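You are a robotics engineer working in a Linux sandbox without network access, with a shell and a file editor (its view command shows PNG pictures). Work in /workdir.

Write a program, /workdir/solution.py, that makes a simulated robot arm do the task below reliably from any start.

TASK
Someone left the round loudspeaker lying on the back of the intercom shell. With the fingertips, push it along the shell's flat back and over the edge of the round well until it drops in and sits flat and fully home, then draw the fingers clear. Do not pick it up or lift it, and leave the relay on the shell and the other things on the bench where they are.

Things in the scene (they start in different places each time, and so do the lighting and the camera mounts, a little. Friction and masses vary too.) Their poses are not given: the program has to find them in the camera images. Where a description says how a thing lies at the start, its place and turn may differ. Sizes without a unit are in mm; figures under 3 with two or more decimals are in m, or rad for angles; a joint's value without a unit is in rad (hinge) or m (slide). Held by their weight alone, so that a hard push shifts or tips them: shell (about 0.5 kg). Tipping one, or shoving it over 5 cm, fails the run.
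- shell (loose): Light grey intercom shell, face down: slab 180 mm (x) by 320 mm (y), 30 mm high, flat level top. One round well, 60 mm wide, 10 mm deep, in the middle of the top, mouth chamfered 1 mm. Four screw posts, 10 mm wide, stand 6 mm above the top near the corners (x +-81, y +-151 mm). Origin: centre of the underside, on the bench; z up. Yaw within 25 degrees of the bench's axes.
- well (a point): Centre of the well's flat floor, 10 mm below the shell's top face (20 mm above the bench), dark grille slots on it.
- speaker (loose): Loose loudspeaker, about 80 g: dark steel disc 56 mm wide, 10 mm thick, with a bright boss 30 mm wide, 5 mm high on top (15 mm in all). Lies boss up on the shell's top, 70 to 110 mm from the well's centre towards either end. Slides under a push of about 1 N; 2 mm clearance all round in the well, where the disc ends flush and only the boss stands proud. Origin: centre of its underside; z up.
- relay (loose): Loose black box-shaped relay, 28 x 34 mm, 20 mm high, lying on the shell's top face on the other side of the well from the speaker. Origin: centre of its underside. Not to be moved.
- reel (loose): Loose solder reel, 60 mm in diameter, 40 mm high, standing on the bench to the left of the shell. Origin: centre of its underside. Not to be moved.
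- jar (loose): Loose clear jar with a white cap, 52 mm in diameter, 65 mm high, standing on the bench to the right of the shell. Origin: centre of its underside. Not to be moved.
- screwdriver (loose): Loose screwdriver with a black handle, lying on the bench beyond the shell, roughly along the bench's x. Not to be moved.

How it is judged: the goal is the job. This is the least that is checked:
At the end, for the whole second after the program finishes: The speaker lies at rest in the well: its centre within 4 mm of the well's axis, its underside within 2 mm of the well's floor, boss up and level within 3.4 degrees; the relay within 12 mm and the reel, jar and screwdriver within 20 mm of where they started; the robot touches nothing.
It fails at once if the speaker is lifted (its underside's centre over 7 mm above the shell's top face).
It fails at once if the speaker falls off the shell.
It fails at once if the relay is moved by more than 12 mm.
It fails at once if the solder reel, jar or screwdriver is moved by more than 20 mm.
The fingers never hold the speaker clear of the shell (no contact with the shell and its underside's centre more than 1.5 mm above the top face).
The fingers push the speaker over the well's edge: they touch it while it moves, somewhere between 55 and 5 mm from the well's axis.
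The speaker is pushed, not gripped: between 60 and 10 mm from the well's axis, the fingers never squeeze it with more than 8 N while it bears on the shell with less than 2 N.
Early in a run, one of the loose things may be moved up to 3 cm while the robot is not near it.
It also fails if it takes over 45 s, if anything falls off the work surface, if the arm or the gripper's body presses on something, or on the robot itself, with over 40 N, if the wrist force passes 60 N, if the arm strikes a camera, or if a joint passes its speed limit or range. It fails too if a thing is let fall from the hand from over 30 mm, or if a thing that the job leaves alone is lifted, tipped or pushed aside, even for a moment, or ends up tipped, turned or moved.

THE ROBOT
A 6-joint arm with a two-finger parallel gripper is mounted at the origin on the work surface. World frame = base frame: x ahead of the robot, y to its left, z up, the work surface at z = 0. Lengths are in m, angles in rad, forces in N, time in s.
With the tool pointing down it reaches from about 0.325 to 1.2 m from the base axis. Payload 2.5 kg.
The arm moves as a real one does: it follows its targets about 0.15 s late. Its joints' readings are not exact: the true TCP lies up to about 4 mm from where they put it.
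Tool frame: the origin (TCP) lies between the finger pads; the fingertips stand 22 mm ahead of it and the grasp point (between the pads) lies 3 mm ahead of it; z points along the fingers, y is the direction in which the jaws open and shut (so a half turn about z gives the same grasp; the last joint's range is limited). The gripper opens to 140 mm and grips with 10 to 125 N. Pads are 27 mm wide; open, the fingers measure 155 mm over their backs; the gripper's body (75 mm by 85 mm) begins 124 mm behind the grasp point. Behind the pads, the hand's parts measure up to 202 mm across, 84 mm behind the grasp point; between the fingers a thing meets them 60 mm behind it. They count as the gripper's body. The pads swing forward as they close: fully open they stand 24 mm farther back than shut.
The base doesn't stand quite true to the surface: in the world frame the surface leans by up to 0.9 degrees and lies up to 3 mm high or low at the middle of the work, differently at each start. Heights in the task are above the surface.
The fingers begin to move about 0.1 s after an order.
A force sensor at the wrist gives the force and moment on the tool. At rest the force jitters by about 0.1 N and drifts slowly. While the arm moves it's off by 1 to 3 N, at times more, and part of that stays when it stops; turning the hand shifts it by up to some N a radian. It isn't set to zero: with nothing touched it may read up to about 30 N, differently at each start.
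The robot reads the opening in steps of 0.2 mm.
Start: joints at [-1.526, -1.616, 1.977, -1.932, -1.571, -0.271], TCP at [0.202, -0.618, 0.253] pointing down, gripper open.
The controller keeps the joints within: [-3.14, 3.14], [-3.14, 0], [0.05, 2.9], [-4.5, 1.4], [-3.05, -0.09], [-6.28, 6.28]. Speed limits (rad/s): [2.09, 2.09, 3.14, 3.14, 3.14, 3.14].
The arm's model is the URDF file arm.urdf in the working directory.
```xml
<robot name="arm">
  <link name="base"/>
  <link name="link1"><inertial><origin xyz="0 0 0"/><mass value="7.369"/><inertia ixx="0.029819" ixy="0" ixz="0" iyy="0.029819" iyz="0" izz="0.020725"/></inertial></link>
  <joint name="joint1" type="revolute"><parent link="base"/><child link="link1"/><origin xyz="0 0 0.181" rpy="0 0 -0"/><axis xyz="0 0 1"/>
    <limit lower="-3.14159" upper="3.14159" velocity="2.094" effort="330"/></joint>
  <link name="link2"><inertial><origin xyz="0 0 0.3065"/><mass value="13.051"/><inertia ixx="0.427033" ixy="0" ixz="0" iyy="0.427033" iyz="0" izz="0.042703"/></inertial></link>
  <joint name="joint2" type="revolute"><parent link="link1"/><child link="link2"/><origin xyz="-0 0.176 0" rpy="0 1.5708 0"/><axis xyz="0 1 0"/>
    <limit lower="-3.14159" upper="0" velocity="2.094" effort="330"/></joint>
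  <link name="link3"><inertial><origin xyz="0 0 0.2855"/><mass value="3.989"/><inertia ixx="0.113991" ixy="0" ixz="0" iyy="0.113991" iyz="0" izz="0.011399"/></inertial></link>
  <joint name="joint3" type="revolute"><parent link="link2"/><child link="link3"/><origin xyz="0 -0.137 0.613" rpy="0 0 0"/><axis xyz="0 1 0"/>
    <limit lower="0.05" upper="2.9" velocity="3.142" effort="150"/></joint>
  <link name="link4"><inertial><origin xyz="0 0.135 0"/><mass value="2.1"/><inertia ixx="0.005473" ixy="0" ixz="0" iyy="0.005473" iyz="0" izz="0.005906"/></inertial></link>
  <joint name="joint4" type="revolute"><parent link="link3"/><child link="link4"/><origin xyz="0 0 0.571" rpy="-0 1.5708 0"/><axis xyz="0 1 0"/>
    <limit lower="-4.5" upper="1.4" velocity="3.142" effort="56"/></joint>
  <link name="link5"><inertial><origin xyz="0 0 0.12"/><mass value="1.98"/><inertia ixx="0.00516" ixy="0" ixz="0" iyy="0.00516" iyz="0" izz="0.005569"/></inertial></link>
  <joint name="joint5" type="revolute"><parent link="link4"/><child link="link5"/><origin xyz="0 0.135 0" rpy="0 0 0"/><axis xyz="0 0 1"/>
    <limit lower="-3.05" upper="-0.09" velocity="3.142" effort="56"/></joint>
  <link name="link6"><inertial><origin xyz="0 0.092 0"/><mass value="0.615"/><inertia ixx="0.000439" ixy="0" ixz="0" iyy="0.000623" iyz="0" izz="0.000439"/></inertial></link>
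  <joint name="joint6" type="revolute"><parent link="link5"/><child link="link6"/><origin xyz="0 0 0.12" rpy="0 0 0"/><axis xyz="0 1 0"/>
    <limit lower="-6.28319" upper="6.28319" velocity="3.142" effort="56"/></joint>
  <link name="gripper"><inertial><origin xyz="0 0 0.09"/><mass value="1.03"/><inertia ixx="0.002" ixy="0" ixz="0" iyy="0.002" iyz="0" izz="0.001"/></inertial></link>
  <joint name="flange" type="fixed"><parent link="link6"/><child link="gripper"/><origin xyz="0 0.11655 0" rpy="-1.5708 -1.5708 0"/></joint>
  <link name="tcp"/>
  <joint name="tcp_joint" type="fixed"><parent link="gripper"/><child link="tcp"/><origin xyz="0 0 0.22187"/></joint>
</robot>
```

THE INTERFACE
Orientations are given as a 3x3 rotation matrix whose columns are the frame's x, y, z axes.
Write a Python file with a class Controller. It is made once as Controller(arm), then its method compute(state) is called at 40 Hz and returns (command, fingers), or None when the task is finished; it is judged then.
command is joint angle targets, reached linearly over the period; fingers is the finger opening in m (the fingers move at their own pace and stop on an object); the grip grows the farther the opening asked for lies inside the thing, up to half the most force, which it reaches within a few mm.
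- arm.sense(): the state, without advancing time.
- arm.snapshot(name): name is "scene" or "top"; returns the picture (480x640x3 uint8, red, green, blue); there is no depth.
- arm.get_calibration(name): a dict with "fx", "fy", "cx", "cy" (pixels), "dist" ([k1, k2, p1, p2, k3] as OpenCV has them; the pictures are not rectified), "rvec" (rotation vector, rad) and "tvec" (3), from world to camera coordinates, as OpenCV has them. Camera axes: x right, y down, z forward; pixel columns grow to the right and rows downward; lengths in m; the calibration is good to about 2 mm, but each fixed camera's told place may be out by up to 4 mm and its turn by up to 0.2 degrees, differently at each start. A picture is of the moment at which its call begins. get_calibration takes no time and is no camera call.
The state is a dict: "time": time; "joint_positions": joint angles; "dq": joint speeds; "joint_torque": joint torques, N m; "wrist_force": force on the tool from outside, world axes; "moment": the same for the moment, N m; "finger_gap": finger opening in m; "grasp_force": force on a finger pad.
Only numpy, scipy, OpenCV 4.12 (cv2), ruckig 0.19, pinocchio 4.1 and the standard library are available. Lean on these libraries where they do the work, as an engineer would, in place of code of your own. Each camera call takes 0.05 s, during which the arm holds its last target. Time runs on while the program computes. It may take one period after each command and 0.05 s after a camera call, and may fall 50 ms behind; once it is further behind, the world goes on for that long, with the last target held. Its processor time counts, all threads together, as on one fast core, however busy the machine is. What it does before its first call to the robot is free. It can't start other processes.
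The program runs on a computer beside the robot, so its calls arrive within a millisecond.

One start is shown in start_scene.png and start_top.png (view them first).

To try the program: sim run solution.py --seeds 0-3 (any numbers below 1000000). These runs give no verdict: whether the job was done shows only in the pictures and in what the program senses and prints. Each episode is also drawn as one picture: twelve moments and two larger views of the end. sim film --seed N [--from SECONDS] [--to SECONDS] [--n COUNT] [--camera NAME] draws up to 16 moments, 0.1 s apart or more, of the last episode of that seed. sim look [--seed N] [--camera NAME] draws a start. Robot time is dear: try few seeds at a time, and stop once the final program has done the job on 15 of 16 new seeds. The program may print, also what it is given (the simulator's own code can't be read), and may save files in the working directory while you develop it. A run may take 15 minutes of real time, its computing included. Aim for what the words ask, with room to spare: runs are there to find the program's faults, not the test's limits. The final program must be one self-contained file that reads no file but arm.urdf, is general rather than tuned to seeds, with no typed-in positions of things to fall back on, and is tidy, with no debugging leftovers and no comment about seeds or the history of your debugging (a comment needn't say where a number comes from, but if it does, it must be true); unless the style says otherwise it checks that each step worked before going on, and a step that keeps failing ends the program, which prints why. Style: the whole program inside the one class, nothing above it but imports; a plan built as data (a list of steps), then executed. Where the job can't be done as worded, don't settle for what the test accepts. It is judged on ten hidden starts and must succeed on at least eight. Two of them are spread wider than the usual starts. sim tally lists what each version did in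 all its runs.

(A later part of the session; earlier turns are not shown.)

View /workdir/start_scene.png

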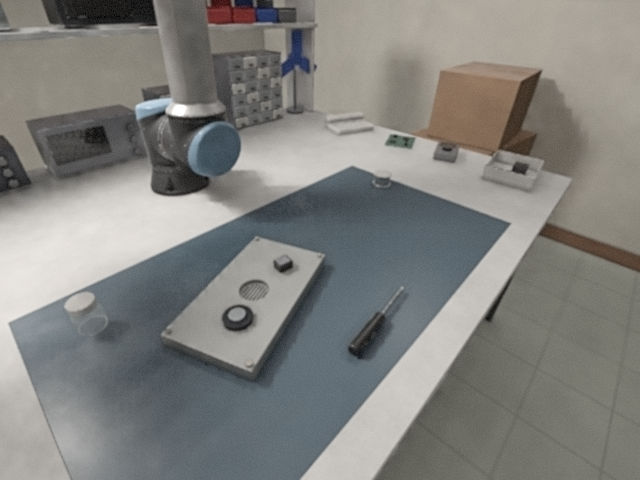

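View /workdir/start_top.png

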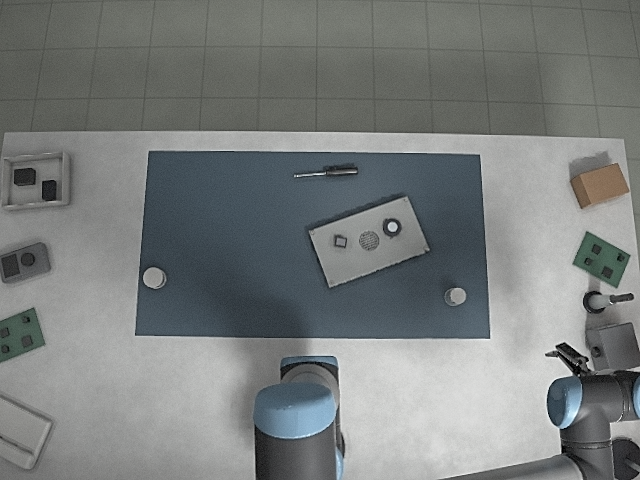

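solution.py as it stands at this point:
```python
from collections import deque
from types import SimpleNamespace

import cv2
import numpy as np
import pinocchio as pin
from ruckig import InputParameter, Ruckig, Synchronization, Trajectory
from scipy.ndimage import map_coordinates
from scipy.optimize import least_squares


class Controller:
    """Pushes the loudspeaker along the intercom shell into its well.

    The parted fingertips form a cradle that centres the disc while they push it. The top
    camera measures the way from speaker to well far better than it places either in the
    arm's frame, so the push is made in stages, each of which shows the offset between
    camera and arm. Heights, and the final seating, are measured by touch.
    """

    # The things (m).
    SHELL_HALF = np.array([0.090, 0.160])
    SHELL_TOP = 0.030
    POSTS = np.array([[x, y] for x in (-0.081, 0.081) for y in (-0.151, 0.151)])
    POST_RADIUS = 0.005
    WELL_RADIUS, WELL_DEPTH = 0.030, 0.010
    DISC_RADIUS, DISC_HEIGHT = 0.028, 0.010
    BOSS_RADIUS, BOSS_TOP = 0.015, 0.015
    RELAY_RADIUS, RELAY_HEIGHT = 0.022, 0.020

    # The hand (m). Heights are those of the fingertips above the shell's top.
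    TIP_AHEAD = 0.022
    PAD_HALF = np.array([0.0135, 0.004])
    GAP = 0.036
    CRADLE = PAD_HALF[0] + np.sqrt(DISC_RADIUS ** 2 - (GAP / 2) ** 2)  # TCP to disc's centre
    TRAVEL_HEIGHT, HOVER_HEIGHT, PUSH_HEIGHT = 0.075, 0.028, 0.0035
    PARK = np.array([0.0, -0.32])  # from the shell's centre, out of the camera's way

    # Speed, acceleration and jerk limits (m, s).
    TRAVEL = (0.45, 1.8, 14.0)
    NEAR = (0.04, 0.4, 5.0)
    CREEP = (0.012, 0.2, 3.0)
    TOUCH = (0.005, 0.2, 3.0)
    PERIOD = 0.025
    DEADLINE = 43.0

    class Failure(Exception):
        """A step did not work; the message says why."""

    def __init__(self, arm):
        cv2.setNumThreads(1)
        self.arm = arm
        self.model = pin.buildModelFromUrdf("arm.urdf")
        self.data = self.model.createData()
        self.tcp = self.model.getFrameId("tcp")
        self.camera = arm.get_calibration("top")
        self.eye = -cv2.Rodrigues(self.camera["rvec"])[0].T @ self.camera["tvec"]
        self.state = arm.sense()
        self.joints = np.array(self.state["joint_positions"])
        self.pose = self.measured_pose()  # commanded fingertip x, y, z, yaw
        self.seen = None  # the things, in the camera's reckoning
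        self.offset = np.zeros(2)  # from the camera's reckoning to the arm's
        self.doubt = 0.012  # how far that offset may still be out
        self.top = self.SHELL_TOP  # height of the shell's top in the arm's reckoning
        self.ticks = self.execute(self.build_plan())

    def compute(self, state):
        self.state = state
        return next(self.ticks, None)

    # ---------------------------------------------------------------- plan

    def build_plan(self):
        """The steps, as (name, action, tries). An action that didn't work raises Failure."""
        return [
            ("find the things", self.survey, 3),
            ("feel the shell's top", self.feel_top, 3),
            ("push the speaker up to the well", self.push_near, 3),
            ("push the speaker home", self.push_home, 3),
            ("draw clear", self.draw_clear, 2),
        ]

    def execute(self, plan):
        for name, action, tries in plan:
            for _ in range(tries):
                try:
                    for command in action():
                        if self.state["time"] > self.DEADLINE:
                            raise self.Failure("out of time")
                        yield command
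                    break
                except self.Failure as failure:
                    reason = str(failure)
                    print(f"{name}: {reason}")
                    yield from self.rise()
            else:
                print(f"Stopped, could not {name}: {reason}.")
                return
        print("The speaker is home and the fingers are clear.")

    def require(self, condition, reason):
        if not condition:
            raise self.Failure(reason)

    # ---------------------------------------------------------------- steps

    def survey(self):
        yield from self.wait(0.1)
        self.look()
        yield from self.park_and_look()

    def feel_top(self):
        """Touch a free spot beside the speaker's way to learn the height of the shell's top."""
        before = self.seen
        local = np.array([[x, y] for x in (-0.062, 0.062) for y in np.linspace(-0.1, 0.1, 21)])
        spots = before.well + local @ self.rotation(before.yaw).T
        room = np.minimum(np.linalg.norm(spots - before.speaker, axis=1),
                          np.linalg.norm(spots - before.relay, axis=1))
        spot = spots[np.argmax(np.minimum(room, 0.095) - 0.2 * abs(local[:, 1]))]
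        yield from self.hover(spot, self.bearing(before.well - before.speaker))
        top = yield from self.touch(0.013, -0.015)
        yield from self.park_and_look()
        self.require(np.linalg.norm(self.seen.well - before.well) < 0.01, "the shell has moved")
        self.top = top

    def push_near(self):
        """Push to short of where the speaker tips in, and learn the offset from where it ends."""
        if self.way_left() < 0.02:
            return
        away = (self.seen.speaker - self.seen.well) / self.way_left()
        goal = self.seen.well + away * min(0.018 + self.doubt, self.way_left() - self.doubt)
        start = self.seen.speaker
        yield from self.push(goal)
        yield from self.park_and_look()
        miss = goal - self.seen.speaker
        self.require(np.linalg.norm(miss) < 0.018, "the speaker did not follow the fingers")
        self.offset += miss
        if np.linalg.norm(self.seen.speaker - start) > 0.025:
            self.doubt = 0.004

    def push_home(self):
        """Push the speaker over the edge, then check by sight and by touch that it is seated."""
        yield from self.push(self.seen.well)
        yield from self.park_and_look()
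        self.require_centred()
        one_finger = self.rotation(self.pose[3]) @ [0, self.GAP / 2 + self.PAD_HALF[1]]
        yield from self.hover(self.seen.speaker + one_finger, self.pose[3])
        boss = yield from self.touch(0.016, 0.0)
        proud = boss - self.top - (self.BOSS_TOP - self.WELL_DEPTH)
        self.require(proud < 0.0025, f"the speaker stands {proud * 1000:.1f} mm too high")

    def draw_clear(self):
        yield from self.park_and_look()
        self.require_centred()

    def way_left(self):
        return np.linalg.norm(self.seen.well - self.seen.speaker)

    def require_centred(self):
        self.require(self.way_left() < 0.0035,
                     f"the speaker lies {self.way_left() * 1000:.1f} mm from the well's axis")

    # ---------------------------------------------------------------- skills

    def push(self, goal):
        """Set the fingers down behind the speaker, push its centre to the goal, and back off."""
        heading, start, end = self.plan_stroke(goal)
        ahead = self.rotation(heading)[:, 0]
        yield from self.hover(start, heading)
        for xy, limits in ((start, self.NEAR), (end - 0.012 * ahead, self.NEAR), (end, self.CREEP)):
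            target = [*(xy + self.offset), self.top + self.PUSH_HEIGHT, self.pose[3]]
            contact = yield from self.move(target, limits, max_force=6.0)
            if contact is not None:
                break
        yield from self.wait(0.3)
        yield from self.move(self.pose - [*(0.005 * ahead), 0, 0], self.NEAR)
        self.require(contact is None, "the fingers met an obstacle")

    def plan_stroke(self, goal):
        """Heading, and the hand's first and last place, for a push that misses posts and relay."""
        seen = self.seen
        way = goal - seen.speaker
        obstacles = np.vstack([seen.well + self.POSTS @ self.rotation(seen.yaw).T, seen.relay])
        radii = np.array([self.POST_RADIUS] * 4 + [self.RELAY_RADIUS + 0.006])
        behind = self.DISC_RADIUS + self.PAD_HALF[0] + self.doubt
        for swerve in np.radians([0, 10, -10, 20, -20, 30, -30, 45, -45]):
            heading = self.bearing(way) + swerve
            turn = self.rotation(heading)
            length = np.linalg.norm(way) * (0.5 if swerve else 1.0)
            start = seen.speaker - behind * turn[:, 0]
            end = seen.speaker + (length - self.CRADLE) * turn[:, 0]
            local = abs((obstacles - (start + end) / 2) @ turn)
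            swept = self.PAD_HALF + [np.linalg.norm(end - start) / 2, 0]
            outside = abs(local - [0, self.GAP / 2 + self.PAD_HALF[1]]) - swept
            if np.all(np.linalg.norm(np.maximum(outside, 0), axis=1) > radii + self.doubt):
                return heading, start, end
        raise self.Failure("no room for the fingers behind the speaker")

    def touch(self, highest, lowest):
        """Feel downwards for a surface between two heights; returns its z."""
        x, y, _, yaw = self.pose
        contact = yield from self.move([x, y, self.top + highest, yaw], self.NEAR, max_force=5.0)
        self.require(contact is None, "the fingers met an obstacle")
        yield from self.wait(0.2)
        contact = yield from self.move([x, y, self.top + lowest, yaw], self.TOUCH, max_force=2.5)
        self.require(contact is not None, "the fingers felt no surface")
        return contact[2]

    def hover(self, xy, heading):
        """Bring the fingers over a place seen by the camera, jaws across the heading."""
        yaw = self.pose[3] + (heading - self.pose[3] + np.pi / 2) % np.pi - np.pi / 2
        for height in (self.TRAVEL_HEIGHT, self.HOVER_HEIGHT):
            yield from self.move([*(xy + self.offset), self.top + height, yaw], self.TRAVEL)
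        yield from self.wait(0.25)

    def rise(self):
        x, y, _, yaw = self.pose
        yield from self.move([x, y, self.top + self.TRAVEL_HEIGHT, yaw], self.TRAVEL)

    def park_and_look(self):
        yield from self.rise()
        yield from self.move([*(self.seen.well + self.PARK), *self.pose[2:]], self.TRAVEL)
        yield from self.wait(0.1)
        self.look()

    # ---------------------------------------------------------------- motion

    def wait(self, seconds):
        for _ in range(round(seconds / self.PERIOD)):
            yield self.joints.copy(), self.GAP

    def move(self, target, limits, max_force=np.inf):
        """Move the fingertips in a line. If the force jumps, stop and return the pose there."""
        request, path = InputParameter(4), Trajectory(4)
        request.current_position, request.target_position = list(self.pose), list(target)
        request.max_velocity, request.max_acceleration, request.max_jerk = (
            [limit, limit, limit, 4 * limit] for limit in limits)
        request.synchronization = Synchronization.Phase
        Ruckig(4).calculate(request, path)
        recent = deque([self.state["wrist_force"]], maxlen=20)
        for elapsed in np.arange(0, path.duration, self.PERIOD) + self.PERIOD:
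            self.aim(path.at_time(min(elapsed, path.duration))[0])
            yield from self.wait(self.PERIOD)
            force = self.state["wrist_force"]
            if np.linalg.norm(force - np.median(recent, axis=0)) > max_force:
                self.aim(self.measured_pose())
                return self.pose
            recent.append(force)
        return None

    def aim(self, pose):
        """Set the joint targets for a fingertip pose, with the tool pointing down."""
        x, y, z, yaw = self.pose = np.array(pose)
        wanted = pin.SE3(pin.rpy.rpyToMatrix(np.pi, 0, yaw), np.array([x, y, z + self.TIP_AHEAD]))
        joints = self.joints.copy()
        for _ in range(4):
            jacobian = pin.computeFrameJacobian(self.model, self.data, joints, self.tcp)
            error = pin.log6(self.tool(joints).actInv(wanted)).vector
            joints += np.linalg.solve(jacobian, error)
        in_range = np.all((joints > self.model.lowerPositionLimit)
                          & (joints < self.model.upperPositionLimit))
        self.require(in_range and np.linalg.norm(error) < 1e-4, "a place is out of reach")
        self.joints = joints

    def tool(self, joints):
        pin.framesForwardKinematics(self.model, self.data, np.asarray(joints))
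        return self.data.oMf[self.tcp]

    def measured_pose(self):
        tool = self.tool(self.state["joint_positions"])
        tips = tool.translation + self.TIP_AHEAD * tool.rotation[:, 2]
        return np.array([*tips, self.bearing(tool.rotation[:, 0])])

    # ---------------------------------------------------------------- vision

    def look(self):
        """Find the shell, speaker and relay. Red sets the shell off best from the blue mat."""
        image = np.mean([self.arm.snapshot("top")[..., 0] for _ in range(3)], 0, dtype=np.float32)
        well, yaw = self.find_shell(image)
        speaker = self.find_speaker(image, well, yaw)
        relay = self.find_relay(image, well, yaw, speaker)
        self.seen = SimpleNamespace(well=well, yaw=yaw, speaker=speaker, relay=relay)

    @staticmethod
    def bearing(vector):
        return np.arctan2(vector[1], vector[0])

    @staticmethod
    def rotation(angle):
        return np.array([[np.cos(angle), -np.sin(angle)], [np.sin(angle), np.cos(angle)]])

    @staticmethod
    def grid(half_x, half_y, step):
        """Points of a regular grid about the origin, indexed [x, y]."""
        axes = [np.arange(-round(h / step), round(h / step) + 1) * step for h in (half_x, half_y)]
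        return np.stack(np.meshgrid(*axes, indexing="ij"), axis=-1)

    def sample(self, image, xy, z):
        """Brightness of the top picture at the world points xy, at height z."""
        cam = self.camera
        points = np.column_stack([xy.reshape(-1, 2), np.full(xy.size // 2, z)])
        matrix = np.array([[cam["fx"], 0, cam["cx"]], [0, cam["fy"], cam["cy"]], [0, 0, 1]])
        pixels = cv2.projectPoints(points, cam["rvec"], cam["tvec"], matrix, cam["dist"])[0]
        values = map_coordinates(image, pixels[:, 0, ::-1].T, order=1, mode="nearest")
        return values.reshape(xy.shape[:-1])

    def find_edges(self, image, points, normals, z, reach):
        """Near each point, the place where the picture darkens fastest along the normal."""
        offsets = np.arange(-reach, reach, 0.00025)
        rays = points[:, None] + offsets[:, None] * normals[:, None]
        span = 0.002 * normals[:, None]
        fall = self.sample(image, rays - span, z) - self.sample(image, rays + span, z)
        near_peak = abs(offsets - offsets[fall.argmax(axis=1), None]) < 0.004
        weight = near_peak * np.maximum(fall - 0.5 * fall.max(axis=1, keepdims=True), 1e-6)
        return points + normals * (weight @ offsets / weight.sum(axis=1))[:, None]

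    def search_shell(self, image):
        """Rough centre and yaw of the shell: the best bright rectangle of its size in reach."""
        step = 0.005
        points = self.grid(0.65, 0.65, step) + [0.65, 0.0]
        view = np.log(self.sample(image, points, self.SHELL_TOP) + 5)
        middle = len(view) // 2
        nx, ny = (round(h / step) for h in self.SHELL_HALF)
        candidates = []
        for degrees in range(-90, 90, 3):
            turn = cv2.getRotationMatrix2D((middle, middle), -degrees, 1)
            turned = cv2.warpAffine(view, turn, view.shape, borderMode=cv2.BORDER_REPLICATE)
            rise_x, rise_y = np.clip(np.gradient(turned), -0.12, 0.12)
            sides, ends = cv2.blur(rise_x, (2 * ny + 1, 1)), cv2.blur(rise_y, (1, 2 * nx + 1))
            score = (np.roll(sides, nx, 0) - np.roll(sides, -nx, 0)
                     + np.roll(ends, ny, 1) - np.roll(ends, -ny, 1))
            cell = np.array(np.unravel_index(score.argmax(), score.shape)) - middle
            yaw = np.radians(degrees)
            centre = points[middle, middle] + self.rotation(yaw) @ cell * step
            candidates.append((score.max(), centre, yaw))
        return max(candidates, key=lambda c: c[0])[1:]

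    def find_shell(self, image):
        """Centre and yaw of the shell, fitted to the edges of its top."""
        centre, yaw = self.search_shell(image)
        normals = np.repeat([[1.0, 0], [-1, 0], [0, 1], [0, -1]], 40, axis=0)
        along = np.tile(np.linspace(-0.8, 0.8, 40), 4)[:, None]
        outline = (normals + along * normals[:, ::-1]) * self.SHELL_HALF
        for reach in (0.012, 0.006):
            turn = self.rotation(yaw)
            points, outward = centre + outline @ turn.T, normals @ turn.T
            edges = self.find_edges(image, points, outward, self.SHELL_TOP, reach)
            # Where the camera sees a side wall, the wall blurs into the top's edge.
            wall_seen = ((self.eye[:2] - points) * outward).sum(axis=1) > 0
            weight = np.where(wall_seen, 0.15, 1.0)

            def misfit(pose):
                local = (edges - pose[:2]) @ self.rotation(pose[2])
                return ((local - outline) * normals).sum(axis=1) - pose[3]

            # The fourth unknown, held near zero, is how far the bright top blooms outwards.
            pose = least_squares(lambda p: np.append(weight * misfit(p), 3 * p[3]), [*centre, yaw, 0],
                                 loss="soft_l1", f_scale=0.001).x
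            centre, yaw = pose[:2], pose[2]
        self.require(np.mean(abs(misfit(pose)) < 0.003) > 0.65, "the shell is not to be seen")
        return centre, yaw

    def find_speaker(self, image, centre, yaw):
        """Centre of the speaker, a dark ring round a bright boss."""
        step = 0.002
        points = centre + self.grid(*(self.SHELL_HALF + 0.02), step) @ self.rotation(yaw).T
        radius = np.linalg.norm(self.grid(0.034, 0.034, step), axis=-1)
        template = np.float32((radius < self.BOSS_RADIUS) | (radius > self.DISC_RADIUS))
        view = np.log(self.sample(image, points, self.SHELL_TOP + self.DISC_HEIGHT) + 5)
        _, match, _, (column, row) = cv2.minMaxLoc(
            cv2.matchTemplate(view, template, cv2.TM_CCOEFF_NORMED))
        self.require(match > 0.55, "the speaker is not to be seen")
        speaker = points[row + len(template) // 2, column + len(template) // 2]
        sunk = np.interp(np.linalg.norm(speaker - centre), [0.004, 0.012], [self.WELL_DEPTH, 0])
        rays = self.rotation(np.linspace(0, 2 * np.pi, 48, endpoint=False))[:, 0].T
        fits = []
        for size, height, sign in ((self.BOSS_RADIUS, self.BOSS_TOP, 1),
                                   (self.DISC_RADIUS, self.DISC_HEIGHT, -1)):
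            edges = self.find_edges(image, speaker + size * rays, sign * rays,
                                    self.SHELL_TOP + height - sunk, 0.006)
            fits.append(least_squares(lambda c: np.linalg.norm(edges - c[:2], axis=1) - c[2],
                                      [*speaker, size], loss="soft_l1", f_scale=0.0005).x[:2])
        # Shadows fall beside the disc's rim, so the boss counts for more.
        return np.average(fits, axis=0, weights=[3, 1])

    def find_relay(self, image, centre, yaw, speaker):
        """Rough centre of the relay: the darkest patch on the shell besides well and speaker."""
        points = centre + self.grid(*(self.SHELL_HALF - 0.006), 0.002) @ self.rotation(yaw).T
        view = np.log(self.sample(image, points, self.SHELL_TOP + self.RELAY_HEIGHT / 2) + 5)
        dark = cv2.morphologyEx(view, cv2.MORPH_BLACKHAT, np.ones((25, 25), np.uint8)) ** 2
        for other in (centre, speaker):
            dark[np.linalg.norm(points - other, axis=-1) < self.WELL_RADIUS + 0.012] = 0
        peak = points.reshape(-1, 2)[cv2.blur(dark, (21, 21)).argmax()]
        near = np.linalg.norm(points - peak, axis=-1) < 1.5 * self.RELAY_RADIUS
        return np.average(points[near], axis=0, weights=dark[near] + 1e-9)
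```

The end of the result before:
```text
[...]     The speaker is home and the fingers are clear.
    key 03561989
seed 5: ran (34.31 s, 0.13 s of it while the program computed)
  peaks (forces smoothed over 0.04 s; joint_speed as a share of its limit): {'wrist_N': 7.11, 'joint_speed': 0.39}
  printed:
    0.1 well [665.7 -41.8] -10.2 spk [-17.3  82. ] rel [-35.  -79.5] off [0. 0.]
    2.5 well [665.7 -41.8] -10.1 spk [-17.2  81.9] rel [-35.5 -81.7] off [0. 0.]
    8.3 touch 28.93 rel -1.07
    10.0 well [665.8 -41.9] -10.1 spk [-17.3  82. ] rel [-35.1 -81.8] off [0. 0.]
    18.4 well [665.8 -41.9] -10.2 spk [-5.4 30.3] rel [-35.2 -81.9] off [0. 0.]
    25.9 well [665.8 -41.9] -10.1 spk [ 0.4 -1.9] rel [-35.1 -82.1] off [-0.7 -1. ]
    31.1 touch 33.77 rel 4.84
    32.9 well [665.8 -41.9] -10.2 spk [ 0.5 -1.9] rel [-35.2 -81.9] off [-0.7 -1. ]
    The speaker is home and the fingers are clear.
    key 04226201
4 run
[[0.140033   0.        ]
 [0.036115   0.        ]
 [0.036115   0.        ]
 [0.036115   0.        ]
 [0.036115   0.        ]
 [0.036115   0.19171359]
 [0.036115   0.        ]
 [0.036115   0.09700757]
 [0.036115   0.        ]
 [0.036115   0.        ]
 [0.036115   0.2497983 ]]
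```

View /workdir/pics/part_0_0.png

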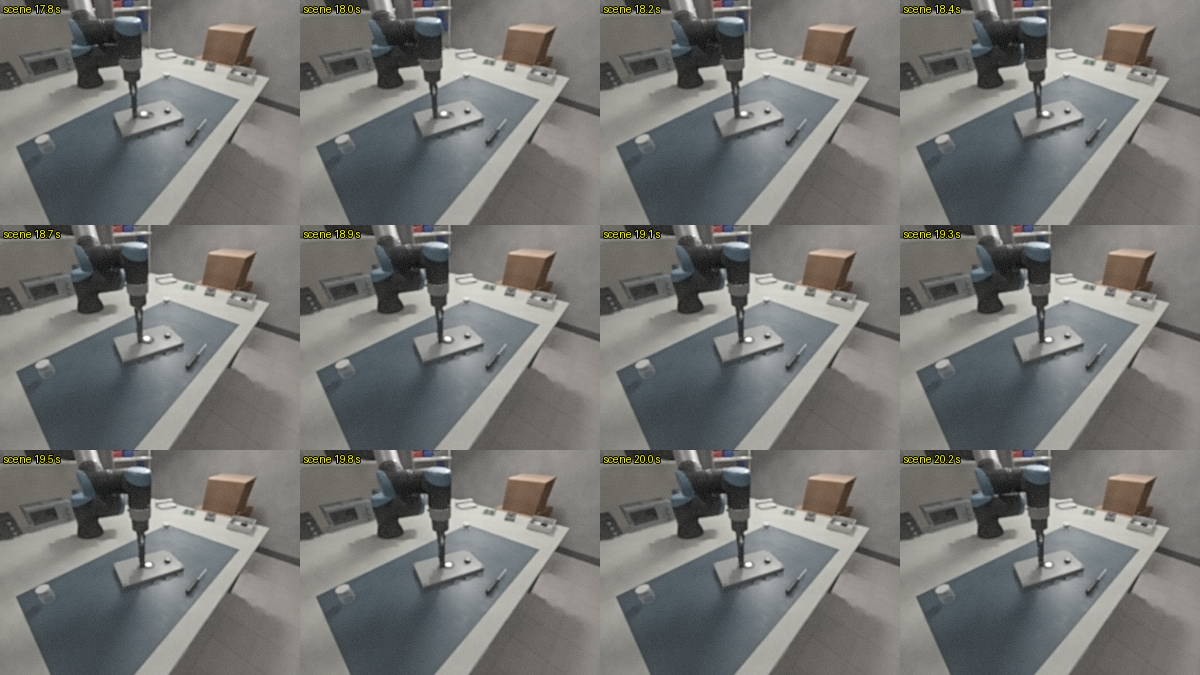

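```bash
cd /workdir; python3 - <<'E'
s=open('solution.py').read()
def between(a,b,new):
    global s
    i=s.index(a);j=s.index(b,i);s=s[:i]+new+s[j:]
def rep(a,b):
    global s
    assert a in s,a
    s=s.replace(a,b)
rep("0.075, 0.028, 0.0035","0.075, 0.028, 0.004")
rep("NEAR = (0.04, 0.4, 5.0)","NEAR = (0.05, 0.4, 5.0)")
rep("TRAVEL = (0.45, 1.8, 14.0)","TRAVEL = (0.55, 2.2, 20.0)")
rep("DEADLINE = 43.0","SPEED_SHARE = 0.7  # of the joints' speed limits\n    DEADLINE = 42.5")
rep("    RELAY_RADIUS, RELAY_HEIGHT = 0.022, 0.020\n","    RELAY_RADIUS, RELAY_HEIGHT = 0.022, 0.020\n    TIPPING = 0.014  # nearer the well's axis than about this, the speaker tips in\n")
rep("        self.ticks =","        self.heading = None  # of the last push\n        self.ticks =")
between("    def execute","    def require(",'''    def execute(self, plan):
        for name, action, tries in plan:
            for attempt in range(1, tries + 1):
                try:
                    if attempt > 1 and self.seen is not None:
                        yield from self.in_time(self.park_and_look())
                    yield from self.in_time(action())
                    break
                except self.Failure as failure:
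                    yield from self.rise()
                    if attempt == tries or self.state["time"] > self.DEADLINE:
                        print(f"Stopped, could not {name}: {failure}.")
                        return
                    print(f"Trying again to {name}: {failure}.")
        print("The speaker is home and the fingers are clear.")

    def in_time(self, commands):
        for command in commands:
            yield command
            self.require(self.state["time"] <= self.DEADLINE, "out of time")

''')
between("        before = self.seen","    def draw_clear",'''        seen = self.seen
        local = np.array([[x, y] for x in (-0.06, 0.06) for y in np.linspace(-0.09, 0.09, 19)])
        spots = seen.well + local @ self.rotation(seen.yaw).T
        cramped = np.linalg.norm(spots, axis=1) < 0.36
        merit = np.minimum(self.room(spots), 0.1) - 0.2 * abs(local[:, 1]) - cramped
        spot = spots[merit.argmax()]
        self.heading = self.bearing(seen.well - seen.speaker)
        yield from self.hover(spot, self.heading)
        top = yield from self.touch(0.012, -0.015)
        yield from self.park_and_look()
        self.require(self.room(spot) > 0.06, "something has moved onto the spot touched")
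        self.top = top

    def push_near(self):
        """Push to short of where the speaker tips in, to learn the offset from where it ends."""
        way = self.way_left()
        stop = min(self.TIPPING + self.doubt + 0.004, way - self.doubt)
        if stop > self.TIPPING:
            well, speaker = self.seen.well, self.seen.speaker
            yield from self.push(well + (speaker - well) * stop / way)
            self.require(self.way_left() < stop + 0.015, "the speaker is not near the well yet")

    def push_home(self):
        """Push the speaker over the edge, then check by sight and by touch that it is seated."""
        goal = self.seen.well
        if self.way_left() < self.TIPPING:
            # It hangs on the rim, so the last push fell short.
            goal = goal + 0.003 * self.rotation(self.heading)[:, 0]
        yield from self.push(goal, creep=self.TIPPING)
        self.require_centred()
        one_finger = self.rotation(self.heading) @ [0, self.GAP / 2 + self.PAD_HALF[1]]
        yield from self.hover(self.seen.speaker + one_finger, self.heading)
        boss = yield from self.touch(0.016, 0.0)
        proud = boss - self.top - (self.BOSS_TOP - self.WELL_DEPTH)
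        self.require(abs(proud) < 0.003, f"the boss's height is out by {proud * 1000:.1f} mm")

''')
rep("    def way_left(self):",'''    def room(self, xy):
        """Distance to the centre of the speaker or of the relay, whichever is nearer."""
        return np.minimum(np.linalg.norm(xy - self.seen.speaker, axis=-1),
                          np.linalg.norm(xy - self.seen.relay, axis=-1))

    def way_left(self):''')
between("    def push(self","    def touch(",'''    def push(self, goal, creep=0.0):
        """Push the speaker's centre towards the goal, back off, and see where it went."""
        origin = self.seen.speaker
        self.heading, start, end = self.plan_stroke(goal)
        ahead = self.rotation(self.heading)[:, 0]
        yield from self.hover(start, self.heading)
        creep = min(creep, np.linalg.norm(end - start))
        for xy, limits in ((start, self.NEAR), (end - creep * ahead, self.NEAR), (end, self.CREEP)):
            target = [*(xy + self.offset), self.top + self.PUSH_HEIGHT, self.pose[3]]
            contact = yield from self.move(target, limits, max_force=6.0)
            if contact is not None:
                break
        yield from self.wait(0.3)
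        yield from self.move(self.pose - [*(0.005 * ahead), 0, 0], self.NEAR)
        self.require(contact is None, "the fingers met an obstacle")

        yield from self.park_and_look()
        miss = end + self.CRADLE * ahead - self.seen.speaker
        self.require(np.linalg.norm(miss) < 0.018, "the speaker did not follow the fingers")
        self.offset += miss
        if np.linalg.norm(self.seen.speaker - origin) > 0.025:  # far enough to settle in the cradle
            self.doubt = 0.004

    def plan_stroke(self, goal):
        """Heading, and the hand's first and last place, for a push that misses posts and relay.

        Where the straight way is blocked, the stroke swerves and goes only half as far.
        """
        seen = self.seen
        way = goal - seen.speaker
        straight = self.bearing(way) if self.way_left() > self.TIPPING else self.heading
        obstacles = np.vstack([seen.well + self.POSTS @ self.rotation(seen.yaw).T, seen.relay])
        radii = np.array([self.POST_RADIUS] * 4 + [self.RELAY_RADIUS + 0.006])
        behind = self.DISC_RADIUS + self.PAD_HALF[0] + self.doubt
        for swerve in np.radians([0, 10, -10, 20, -20, 30, -30, 45, -45]):
            turn = self.rotation(straight + swerve)
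            ahead = turn[:, 0]
            shift = self.rotation(swerve) @ way * (0.5 if swerve else 1.0)
            length = shift @ ahead + behind - self.CRADLE
            end = seen.speaker + shift - self.CRADLE * ahead
            start = end - length * ahead
            local = abs((obstacles - (start + end) / 2) @ turn)
            swept = self.PAD_HALF + [length / 2, 0]
            outside = abs(local - [0, self.GAP / 2 + self.PAD_HALF[1]]) - swept
            if np.all(np.linalg.norm(np.maximum(outside, 0), axis=1) > radii + self.doubt):
                return straight + swerve, start, end
        raise self.Failure("no room for the fingers behind the speaker")

''')
between("        recent = deque","    def tool(",'''        slowdown = max(1.0, self.peak_speed_share(path) / self.SPEED_SHARE)
        ticks = int(np.ceil(path.duration * slowdown / self.PERIOD))
        recent = deque([self.state["wrist_force"]], maxlen=20)
        for moment in np.linspace(0, path.duration, ticks + 1)[1:]:
            self.aim(path.at_time(moment)[0])
            yield from self.wait(self.PERIOD)
            force = self.state["wrist_force"]
            if np.linalg.norm(force - np.median(recent, axis=0)) > max_force:
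                self.aim(self.measured_pose())
                return self.pose
            recent.append(force)
        return None

    def peak_speed_share(self, path):
        """The greatest joint speed along a path, as a share of that joint's limit."""
        step = 2 * self.PERIOD
        joints = [self.joints]
        for moment in np.arange(0, path.duration + step, step):
            joints.append(self.solve(path.at_time(moment)[0], joints[-1]))
        return np.max(abs(np.diff(joints, axis=0)) / step / self.model.velocityLimit)

    def aim(self, pose):
        self.joints = self.solve(pose, self.joints)
        self.pose = np.array(pose)

    def solve(self, pose, joints):
        """Joint angles, near those given, for a fingertip pose with the tool pointing down."""
        x, y, z, yaw = pose
        wanted = pin.SE3(pin.rpy.rpyToMatrix(np.pi, 0, yaw), np.array([x, y, z + self.TIP_AHEAD]))
        for _ in range(4):
            jacobian = pin.computeFrameJacobian(self.model, self.data, joints, self.tcp)
            error = pin.log6(self.tool(joints).actInv(wanted)).vector
            joints = joints + np.linalg.solve(jacobian, error)
        in_range = np.all((joints > self.model.lowerPositionLimit)
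                          & (joints < self.model.upperPositionLimit))
        self.require(in_range and np.linalg.norm(error) < 1e-4, "a place is out of reach")
        return joints

''')
rep("list(self.pose), list(target)","(\n            np.round(pose, 6).tolist() for pose in (self.pose, target))")
rep('''3 * p[3]), [*centre, yaw, 0],
                                 loss''','''3 * p[3]),
                                 [*centre, yaw, 0], loss''')
open('solution.py','w').write(s)
E
inj(){ cat solution.py tail.txt > inj$1.py; cat >> inj$1.py <<E
    hit=False
    def push_home(s):
        if not s.hit: s.hit=True; s.offset+=s.rotation(s.heading)@[$2,$3]
        yield from Base.push_home(s)
E
sim run inj$1.py --seeds $1 | grep -v drawn; }
inj 6 -0.005 0; inj 7 0 0.005; inj 8 0.004 -0.002
```

```text
seed 6: ran (29.47 s, 0.15 s of it while the program computed)
  peaks (forces smoothed over 0.04 s; joint_speed as a share of its limit): {'wrist_N': 9.68, 'joint_speed': 0.54}
  printed:
    0.1 well [474.7 -55. ] -5.6 spk [-20.   79.7] rel [   4.  -101.9] off [0. 0.]
    1.9 well [474.8 -55. ] -5.6 spk [-20.   79.7] rel [   5.4 -101.9] off [0. 0.]
    6.5 touch 32.52 rel 2.52
    8.1 well [475.  -55.2] -5.6 spk [-19.9  79.8] rel [   5.5 -101.2] off [0. 0.]
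    14.7 well [475.  -55.1] -5.6 spk [-5.1 27.1] rel [   5.6 -101.5] off [0. 0.]
    21.6 well [475.  -55.1] -5.6 spk [ 1.3 -1.6] rel [   5.5 -101.4] off [-3.3  6.9]
    26.4 touch 37.76 rel 5.24
    28.0 well [475.1 -55.2] -5.6 spk [ 1.4 -1.6] rel [   5.4 -101.7] off [-4.7  8.5]
    The speaker is home and the fingers are clear.
    key 02040523
1 run
seed 7: ran (33.98 s, 0.2 s of it while the program computed)
  peaks (forces smoothed over 0.04 s; joint_speed as a share of its limit): {'wrist_N': 7.04, 'joint_speed': 0.63}
  printed:
    0.1 well [598.6  97.6] -12.6 spk [  4.6 -89.6] rel [ 2.2 97.3] off [0. 0.]
    2.1 well [598.6  97.6] -12.6 spk [  4.6 -89.6] rel [ 2.6 97.4] off [0. 0.]
    6.8 touch 31.97 rel 1.97
    8.4 well [598.6  97.6] -12.6 spk [  4.7 -89.6] rel [ 2.4 97.3] off [0. 0.]
    13.8 well [598.6  97.6] -12.6 spk [ 10.2 -62.2] rel [ 2.4 97.3] off [0. 0.]
    Trying again to push the speaker up to the well: the speaker is not near the well yet.
    14.1 well [598.6  97.6] -12.6 spk [ 10.2 -62.2] rel [ 2.4 97.4] off [-1.9  2.2]
    19.8 well [598.6  97.6] -12.6 spk [  3.9 -21.2] rel [ 2.4 97.5] off [-1.9  2.2]
    26.1 well [598.6  97.6] -12.6 spk [-0.4  0.8] rel [ 2.6 97.5] off [-7.2  0.9]
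    31.0 touch 37.11 rel 5.14
    32.5 well [598.6  97.6] -12.6 spk [-0.1  0.8] rel [ 2.6 97.4] off [-6.8  0.1]
    The speaker is home and the fingers are clear.
    key 03972782
1 run
seed 8: ran (35.84 s, 0.32 s of it while the program computed)
  peaks (forces smoothed over 0.04 s; joint_speed as a share of its limit): {'wrist_N': 8.88, 'joint_speed': 0.63}
  printed:
    0.1 well [578. 104.] 13.1 spk [-54.8  76.5] rel [  2.8 -91.7] off [0. 0.]
    2.1 well [577.9 104. ] 13.1 spk [-54.7  76.6] rel [  3.5 -92.3] off [0. 0.]
    7.4 touch 29.51 rel -0.49
    9.0 well [578. 104.] 13.1 spk [-54.7  76.7] rel [  3.9 -92.4] off [0. 0.]
    15.0 well [578. 104.] 13.1 spk [-28.9  54.3] rel [  3.8 -92.6] off [0. 0.]
    Trying again to push the speaker up to the well: the speaker is not near the well yet.
    15.3 well [577.9 104. ] 13.1 spk [-28.8  54.1] rel [  3.4 -92.2] off [-2.9 -0.1]
    21.3 well [578. 104.] 13.1 spk [-10.2  19.3] rel [  3.8 -92.6] off [-2.9 -0.1]
    27.9 well [578. 104.] 13.1 spk [ 2.  -1.5] rel [  3.9 -92.5] off [-3.  -4.4]
    32.8 touch 34.51 rel 5.00
    34.4 well [578. 104.] 13.1 spk [ 2.3 -1.5] rel [  3.8 -92.6] off [-5.  -2.9]
    The speaker is home and the fingers are clear.
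    key 03123532
1 run
```

```bash
cd /workdir; python3 - <<'E'
s=open('solution.py').read()
for a,b in [("(0.5 if swerve else 1.0)","np.cos(swerve) ** 2"),("swerves and goes only half as far","swerves and stops short"),("self.way_left() < stop + 0.015","self.way_left() < 0.05")]:
    assert a in s; s=s.replace(a,b)
open('solution.py','w').write(s)
E
inj(){ cat solution.py tail.txt > inj$1.py; cat >> inj$1.py <<E
    hit=False
    def push_home(s):
        if not s.hit: s.hit=True; s.offset+=s.rotation(s.heading)@[$2,$3]
        yield from Base.push_home(s)
E
sim run inj$1.py --seeds $1 | grep -v drawn; }
inj 8 -0.009 0; inj 9 -0.002 0.009
```

```text
seed 8: ran (30.18 s, 0.16 s of it while the program computed)
  peaks (forces smoothed over 0.04 s; joint_speed as a share of its limit): {'wrist_N': 8.88, 'joint_speed': 0.63}
  printed:
    0.1 well [578. 104.] 13.1 spk [-54.8  76.5] rel [  2.8 -91.7] off [0. 0.]
    2.1 well [577.9 104. ] 13.1 spk [-54.7  76.6] rel [  3.5 -92.3] off [0. 0.]
    7.4 touch 29.51 rel -0.49
    9.0 well [578. 104.] 13.1 spk [-54.7  76.7] rel [  3.9 -92.4] off [0. 0.]
    15.3 well [578. 104.] 13.1 spk [-7.4 32.9] rel [  3.7 -92.6] off [0. 0.]
    22.3 well [578. 104.] 13.1 spk [ 1.9 -2. ] rel [  3.7 -92.5] off [-9.4  6.5]
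    27.2 touch 34.51 rel 4.99
    28.7 well [578. 104.] 13.1 spk [ 2.1 -1.9] rel [  3.9 -92.7] off [-11.3   8.5]
    The speaker is home and the fingers are clear.
    key 03123532
1 run
seed 9: ran (31.22 s, 0.07 s of it while the program computed)
  peaks (forces smoothed over 0.04 s; joint_speed as a share of its limit): {'wrist_N': 8.79, 'joint_speed': 0.41}
  printed:
    0.1 well [ 688.5 -149.1] 12.6 spk [  1.8 119.8] rel [ -3.8 -98.8] off [0. 0.]
    2.3 well [ 688.5 -149.1] 12.6 spk [  1.8 119.9] rel [  -2.8 -100.7] off [0. 0.]
    7.3 touch 30.11 rel 0.11
    8.9 well [ 688.5 -149.2] 12.6 spk [  1.8 119.9] rel [  -2.9 -100.4] off [0. 0.]
    16.3 well [ 688.5 -149.2] 12.6 spk [ 7.6 31.9] rel [  -2.9 -100.4] off [0. 0.]
    23.3 well [ 688.5 -149.2] 12.6 spk [0.4 0. ] rel [  -2.8 -100.4] off [ 1.9 -0.1]
    28.2 touch 34.62 rel 4.51
    29.8 well [ 688.5 -149.2] 12.6 spk [0.4 0.1] rel [  -3.  -100.6] off [ 1.5 -0.1]
    The speaker is home and the fingers are clear.
    key 02067537
1 run
```

```bash
cd /workdir; sed 's/@\[-0.009,0\]/@[-0.015,0.002]/' inj8.py > inj10.py; sim run inj10.py --seeds 10 | grep -v drawn; cat solution.py | sed -n 1,300p; awk 'length>100' solution.py
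```

```text
seed 10: ran (35.74 s, 0.07 s of it while the program computed)
  peaks (forces smoothed over 0.04 s; joint_speed as a share of its limit): {'wrist_N': 10.08, 'joint_speed': 0.54}
  printed:
    0.1 well [547.4 -27.7] -16.3 spk [  -8.2 -107.4] rel [25.9 71. ] off [0. 0.]
    2.0 well [547.4 -27.7] -16.3 spk [  -8.1 -107.7] rel [26. 71.] off [0. 0.]
    6.8 touch 31.86 rel 1.86
    8.4 well [547.6 -27.8] -16.3 spk [  -8.1 -107.8] rel [25.6 71.2] off [0. 0.]
    14.8 well [547.6 -27.8] -16.3 spk [  0.6 -31.4] rel [25.6 71.1] off [0. 0.]
    21.2 well [547.6 -27.8] -16.3 spk [ -2.9 -14.6] rel [25.7 71.2] off [ -6.  -13.3]
    Trying again to push the speaker home: the speaker lies 14.9 mm from the well's axis.
    21.5 well [547.6 -27.8] -16.3 spk [ -3.  -14.5] rel [25.6 71.2] off [-3.1  1.2]
    27.7 well [547.6 -27.8] -16.3 spk [0.9 1.7] rel [25.6 71.3] off [-3.1  1.2]
    32.7 touch 36.23 rel 4.37
    34.3 well [547.6 -27.8] -16.3 spk [1.  1.6] rel [25.7 71.2] off [-3.9 -0.5]
    The speaker is home and the fingers are clear.
    key 02875150
1 run
from collections import deque
from types import SimpleNamespace

import cv2
import numpy as np
import pinocchio as pin
from ruckig import InputParameter, Ruckig, Synchronization, Trajectory
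from scipy.ndimage import map_coordinates
from scipy.optimize import least_squares


class Controller:
    """Pushes the loudspeaker along the intercom shell into its well.

    The parted fingertips form a cradle that centres the disc while they push it. The top
    camera measures the way from speaker to well far better than it places either in the
    arm's frame, so the push is made in stages, each of which shows the offset between
    camera and arm. Heights, and the final seating, are measured by touch.
    """

    # The things (m).
    SHELL_HALF = np.array([0.090, 0.160])
    SHELL_TOP = 0.030
    POSTS = np.array([[x, y] for x in (-0.081, 0.081) for y in (-0.151, 0.151)])
    POST_RADIUS = 0.005
    WELL_RADIUS, WELL_DEPTH = 0.030, 0.010
    DISC_RADIUS, DISC_HEIGHT = 0.028, 0.010
    BOSS_RADIUS, BOSS_TOP = 0.015, 0.015
    RELAY_RADIUS, RELAY_HEIGHT = 0.022, 0.020
    TIPPING = 0.014  # nearer the well's axis than about this, the speaker tips in

    # The hand (m). Heights are those of the fingertips above the shell's top.
    TIP_AHEAD = 0.022
    PAD_HALF = np.array([0.0135, 0.004])
    GAP = 0.036
    CRADLE = PAD_HALF[0] + np.sqrt(DISC_RADIUS ** 2 - (GAP / 2) ** 2)  # TCP to disc's centre
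    TRAVEL_HEIGHT, HOVER_HEIGHT, PUSH_HEIGHT = 0.075, 0.028, 0.004
    PARK = np.array([0.0, -0.32])  # from the shell's centre, out of the camera's way

    # Speed, acceleration and jerk limits (m, s).
    TRAVEL = (0.55, 2.2, 20.0)
    NEAR = (0.05, 0.4, 5.0)
    CREEP = (0.012, 0.2, 3.0)
    TOUCH = (0.005, 0.2, 3.0)
    PERIOD = 0.025
    SPEED_SHARE = 0.7  # of the joints' speed limits
    DEADLINE = 42.5

    class Failure(Exception):
        """A step did not work; the message says why."""

    def __init__(self, arm):
        cv2.setNumThreads(1)
        self.arm = arm
        self.model = pin.buildModelFromUrdf("arm.urdf")
        self.data = self.model.createData()
        self.tcp = self.model.getFrameId("tcp")
        self.camera = arm.get_calibration("top")
        self.eye = -cv2.Rodrigues(self.camera["rvec"])[0].T @ self.camera["tvec"]
        self.state = arm.sense()
        self.joints = np.array(self.state["joint_positions"])
        self.pose = self.measured_pose()  # commanded fingertip x, y, z, yaw
        self.seen = None  # the things, in the camera's reckoning
        self.offset = np.zeros(2)  # from the camera's reckoning to the arm's
        self.doubt = 0.012  # how far that offset may still be out
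        self.top = self.SHELL_TOP  # height of the shell's top in the arm's reckoning
        self.heading = None  # of the last push
        self.ticks = self.execute(self.build_plan())

    def compute(self, state):
        self.state = state
        return next(self.ticks, None)

    # ---------------------------------------------------------------- plan

    def build_plan(self):
        """The steps, as (name, action, tries). An action that didn't work raises Failure."""
        return [
            ("find the things", self.survey, 3),
            ("feel the shell's top", self.feel_top, 3),
            ("push the speaker up to the well", self.push_near, 3),
            ("push the speaker home", self.push_home, 3),
            ("draw clear", self.draw_clear, 2),
        ]

    def execute(self, plan):
        for name, action, tries in plan:
            for attempt in range(1, tries + 1):
                try:
                    if attempt > 1 and self.seen is not None:
                        yield from self.in_time(self.park_and_look())
                    yield from self.in_time(action())
                    break
                except self.Failure as failure:
                    yield from self.rise()
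                    if attempt == tries or self.state["time"] > self.DEADLINE:
                        print(f"Stopped, could not {name}: {failure}.")
                        return
                    print(f"Trying again to {name}: {failure}.")
        print("The speaker is home and the fingers are clear.")

    def in_time(self, commands):
        for command in commands:
            yield command
            self.require(self.state["time"] <= self.DEADLINE, "out of time")

    def require(self, condition, reason):
        if not condition:
            raise self.Failure(reason)

    # ---------------------------------------------------------------- steps

    def survey(self):
        yield from self.wait(0.1)
        self.look()
        yield from self.park_and_look()

    def feel_top(self):
        """Touch a free spot beside the speaker's way to learn the height of the shell's top."""
        seen = self.seen
        local = np.array([[x, y] for x in (-0.06, 0.06) for y in np.linspace(-0.09, 0.09, 19)])
        spots = seen.well + local @ self.rotation(seen.yaw).T
        cramped = np.linalg.norm(spots, axis=1) < 0.36
        merit = np.minimum(self.room(spots), 0.1) - 0.2 * abs(local[:, 1]) - cramped
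        spot = spots[merit.argmax()]
        self.heading = self.bearing(seen.well - seen.speaker)
        yield from self.hover(spot, self.heading)
        top = yield from self.touch(0.012, -0.015)
        yield from self.park_and_look()
        self.require(self.room(spot) > 0.06, "something has moved onto the spot touched")
        self.top = top

    def push_near(self):
        """Push to short of where the speaker tips in, to learn the offset from where it ends."""
        way = self.way_left()
        stop = min(self.TIPPING + self.doubt + 0.004, way - self.doubt)
        if stop > self.TIPPING:
            well, speaker = self.seen.well, self.seen.speaker
            yield from self.push(well + (speaker - well) * stop / way)
            self.require(self.way_left() < 0.05, "the speaker is not near the well yet")

    def push_home(self):
        """Push the speaker over the edge, then check by sight and by touch that it is seated."""
        goal = self.seen.well
        if self.way_left() < self.TIPPING:
            # It hangs on the rim, so the last push fell short.
            goal = goal + 0.003 * self.rotation(self.heading)[:, 0]
        yield from self.push(goal, creep=self.TIPPING)
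        self.require_centred()
        one_finger = self.rotation(self.heading) @ [0, self.GAP / 2 + self.PAD_HALF[1]]
        yield from self.hover(self.seen.speaker + one_finger, self.heading)
        boss = yield from self.touch(0.016, 0.0)
        proud = boss - self.top - (self.BOSS_TOP - self.WELL_DEPTH)
        self.require(abs(proud) < 0.003, f"the boss's height is out by {proud * 1000:.1f} mm")

    def draw_clear(self):
        yield from self.park_and_look()
        self.require_centred()

    def room(self, xy):
        """Distance to the centre of the speaker or of the relay, whichever is nearer."""
        return np.minimum(np.linalg.norm(xy - self.seen.speaker, axis=-1),
                          np.linalg.norm(xy - self.seen.relay, axis=-1))

    def way_left(self):
        return np.linalg.norm(self.seen.well - self.seen.speaker)

    def require_centred(self):
        self.require(self.way_left() < 0.0035,
                     f"the speaker lies {self.way_left() * 1000:.1f} mm from the well's axis")

    # ---------------------------------------------------------------- skills

    def push(self, goal, creep=0.0):
        """Push the speaker's centre towards the goal, back off, and see where it went."""
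        origin = self.seen.speaker
        self.heading, start, end = self.plan_stroke(goal)
        ahead = self.rotation(self.heading)[:, 0]
        yield from self.hover(start, self.heading)
        creep = min(creep, np.linalg.norm(end - start))
        for xy, limits in ((start, self.NEAR), (end - creep * ahead, self.NEAR), (end, self.CREEP)):
            target = [*(xy + self.offset), self.top + self.PUSH_HEIGHT, self.pose[3]]
            contact = yield from self.move(target, limits, max_force=6.0)
            if contact is not None:
                break
        yield from self.wait(0.3)
        yield from self.move(self.pose - [*(0.005 * ahead), 0, 0], self.NEAR)
        self.require(contact is None, "the fingers met an obstacle")

        yield from self.park_and_look()
        miss = end + self.CRADLE * ahead - self.seen.speaker
        self.require(np.linalg.norm(miss) < 0.018, "the speaker did not follow the fingers")
        self.offset += miss
        if np.linalg.norm(self.seen.speaker - origin) > 0.025:  # far enough to settle in the cradle
            self.doubt = 0.004

    def plan_stroke(self, goal):
        """Heading, and the hand's first and last place, for a push that misses posts and relay.

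        Where the straight way is blocked, the stroke swerves and stops short.
        """
        seen = self.seen
        way = goal - seen.speaker
        straight = self.bearing(way) if self.way_left() > self.TIPPING else self.heading
        obstacles = np.vstack([seen.well + self.POSTS @ self.rotation(seen.yaw).T, seen.relay])
        radii = np.array([self.POST_RADIUS] * 4 + [self.RELAY_RADIUS + 0.006])
        behind = self.DISC_RADIUS + self.PAD_HALF[0] + self.doubt
        for swerve in np.radians([0, 10, -10, 20, -20, 30, -30, 45, -45]):
            turn = self.rotation(straight + swerve)
            ahead = turn[:, 0]
            shift = self.rotation(swerve) @ way * np.cos(swerve) ** 2
            length = shift @ ahead + behind - self.CRADLE
            end = seen.speaker + shift - self.CRADLE * ahead
            start = end - length * ahead
            local = abs((obstacles - (start + end) / 2) @ turn)
            swept = self.PAD_HALF + [length / 2, 0]
            outside = abs(local - [0, self.GAP / 2 + self.PAD_HALF[1]]) - swept
            if np.all(np.linalg.norm(np.maximum(outside, 0), axis=1) > radii + self.doubt):
                return straight + swerve, start, end
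        raise self.Failure("no room for the fingers behind the speaker")

    def touch(self, highest, lowest):
        """Feel downwards for a surface between two heights; returns its z."""
        x, y, _, yaw = self.pose
        contact = yield from self.move([x, y, self.top + highest, yaw], self.NEAR, max_force=5.0)
        self.require(contact is None, "the fingers met an obstacle")
        yield from self.wait(0.2)
        contact = yield from self.move([x, y, self.top + lowest, yaw], self.TOUCH, max_force=2.5)
        self.require(contact is not None, "the fingers felt no surface")
        return contact[2]

    def hover(self, xy, heading):
        """Bring the fingers over a place seen by the camera, jaws across the heading."""
        yaw = self.pose[3] + (heading - self.pose[3] + np.pi / 2) % np.pi - np.pi / 2
        for height in (self.TRAVEL_HEIGHT, self.HOVER_HEIGHT):
            yield from self.move([*(xy + self.offset), self.top + height, yaw], self.TRAVEL)
        yield from self.wait(0.25)

    def rise(self):
        x, y, _, yaw = self.pose
        yield from self.move([x, y, self.top + self.TRAVEL_HEIGHT, yaw], self.TRAVEL)

    def park_and_look(self):
        yield from self.rise()
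        yield from self.move([*(self.seen.well + self.PARK), *self.pose[2:]], self.TRAVEL)
        yield from self.wait(0.1)
        self.look()

    # ---------------------------------------------------------------- motion

    def wait(self, seconds):
        for _ in range(round(seconds / self.PERIOD)):
            yield self.joints.copy(), self.GAP

    def move(self, target, limits, max_force=np.inf):
        """Move the fingertips in a line. If the force jumps, stop and return the pose there."""
        request, path = InputParameter(4), Trajectory(4)
        request.current_position, request.target_position = (
            np.round(pose, 6).tolist() for pose in (self.pose, target))
        request.max_velocity, request.max_acceleration, request.max_jerk = (
            [limit, limit, limit, 4 * limit] for limit in limits)
        request.synchronization = Synchronization.Phase
        Ruckig(4).calculate(request, path)
        slowdown = max(1.0, self.peak_speed_share(path) / self.SPEED_SHARE)
        ticks = int(np.ceil(path.duration * slowdown / self.PERIOD))
        recent = deque([self.state["wrist_force"]], maxlen=20)
        for moment in np.linspace(0, path.duration, ticks + 1)[1:]:
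            self.aim(path.at_time(moment)[0])
            yield from self.wait(self.PERIOD)
            force = self.state["wrist_force"]
            if np.linalg.norm(force - np.median(recent, axis=0)) > max_force:
                self.aim(self.measured_pose())
                return self.pose
            recent.append(force)
        return None

    def peak_speed_share(self, path):
        """The greatest joint speed along a path, as a share of that joint's limit."""
        step = 2 * self.PERIOD
        joints = [self.joints]
        for moment in np.arange(0, path.duration + step, step):
            joints.append(self.solve(path.at_time(moment)[0], joints[-1]))
        return np.max(abs(np.diff(joints, axis=0)) / step / self.model.velocityLimit)

    def aim(self, pose):
        self.joints = self.solve(pose, self.joints)
        self.pose = np.array(pose)

    def solve(self, pose, joints):
        """Joint angles, near those given, for a fingertip pose with the tool pointing down."""
        x, y, z, yaw = pose
        wanted = pin.SE3(pin.rpy.rpyToMatrix(np.pi, 0, yaw), np.array([x, y, z + self.TIP_AHEAD]))
        for _ in range(4):
            jacobian = pin.computeFrameJacobian(self.model, self.data, joints, self.tcp)
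            error = pin.log6(self.tool(joints).actInv(wanted)).vector
            joints = joints + np.linalg.solve(jacobian, error)
        in_range = np.all((joints > self.model.lowerPositionLimit)
                          & (joints < self.model.upperPositionLimit))
        self.require(in_range and np.linalg.norm(error) < 1e-4, "a place is out of reach")
        return joints
```

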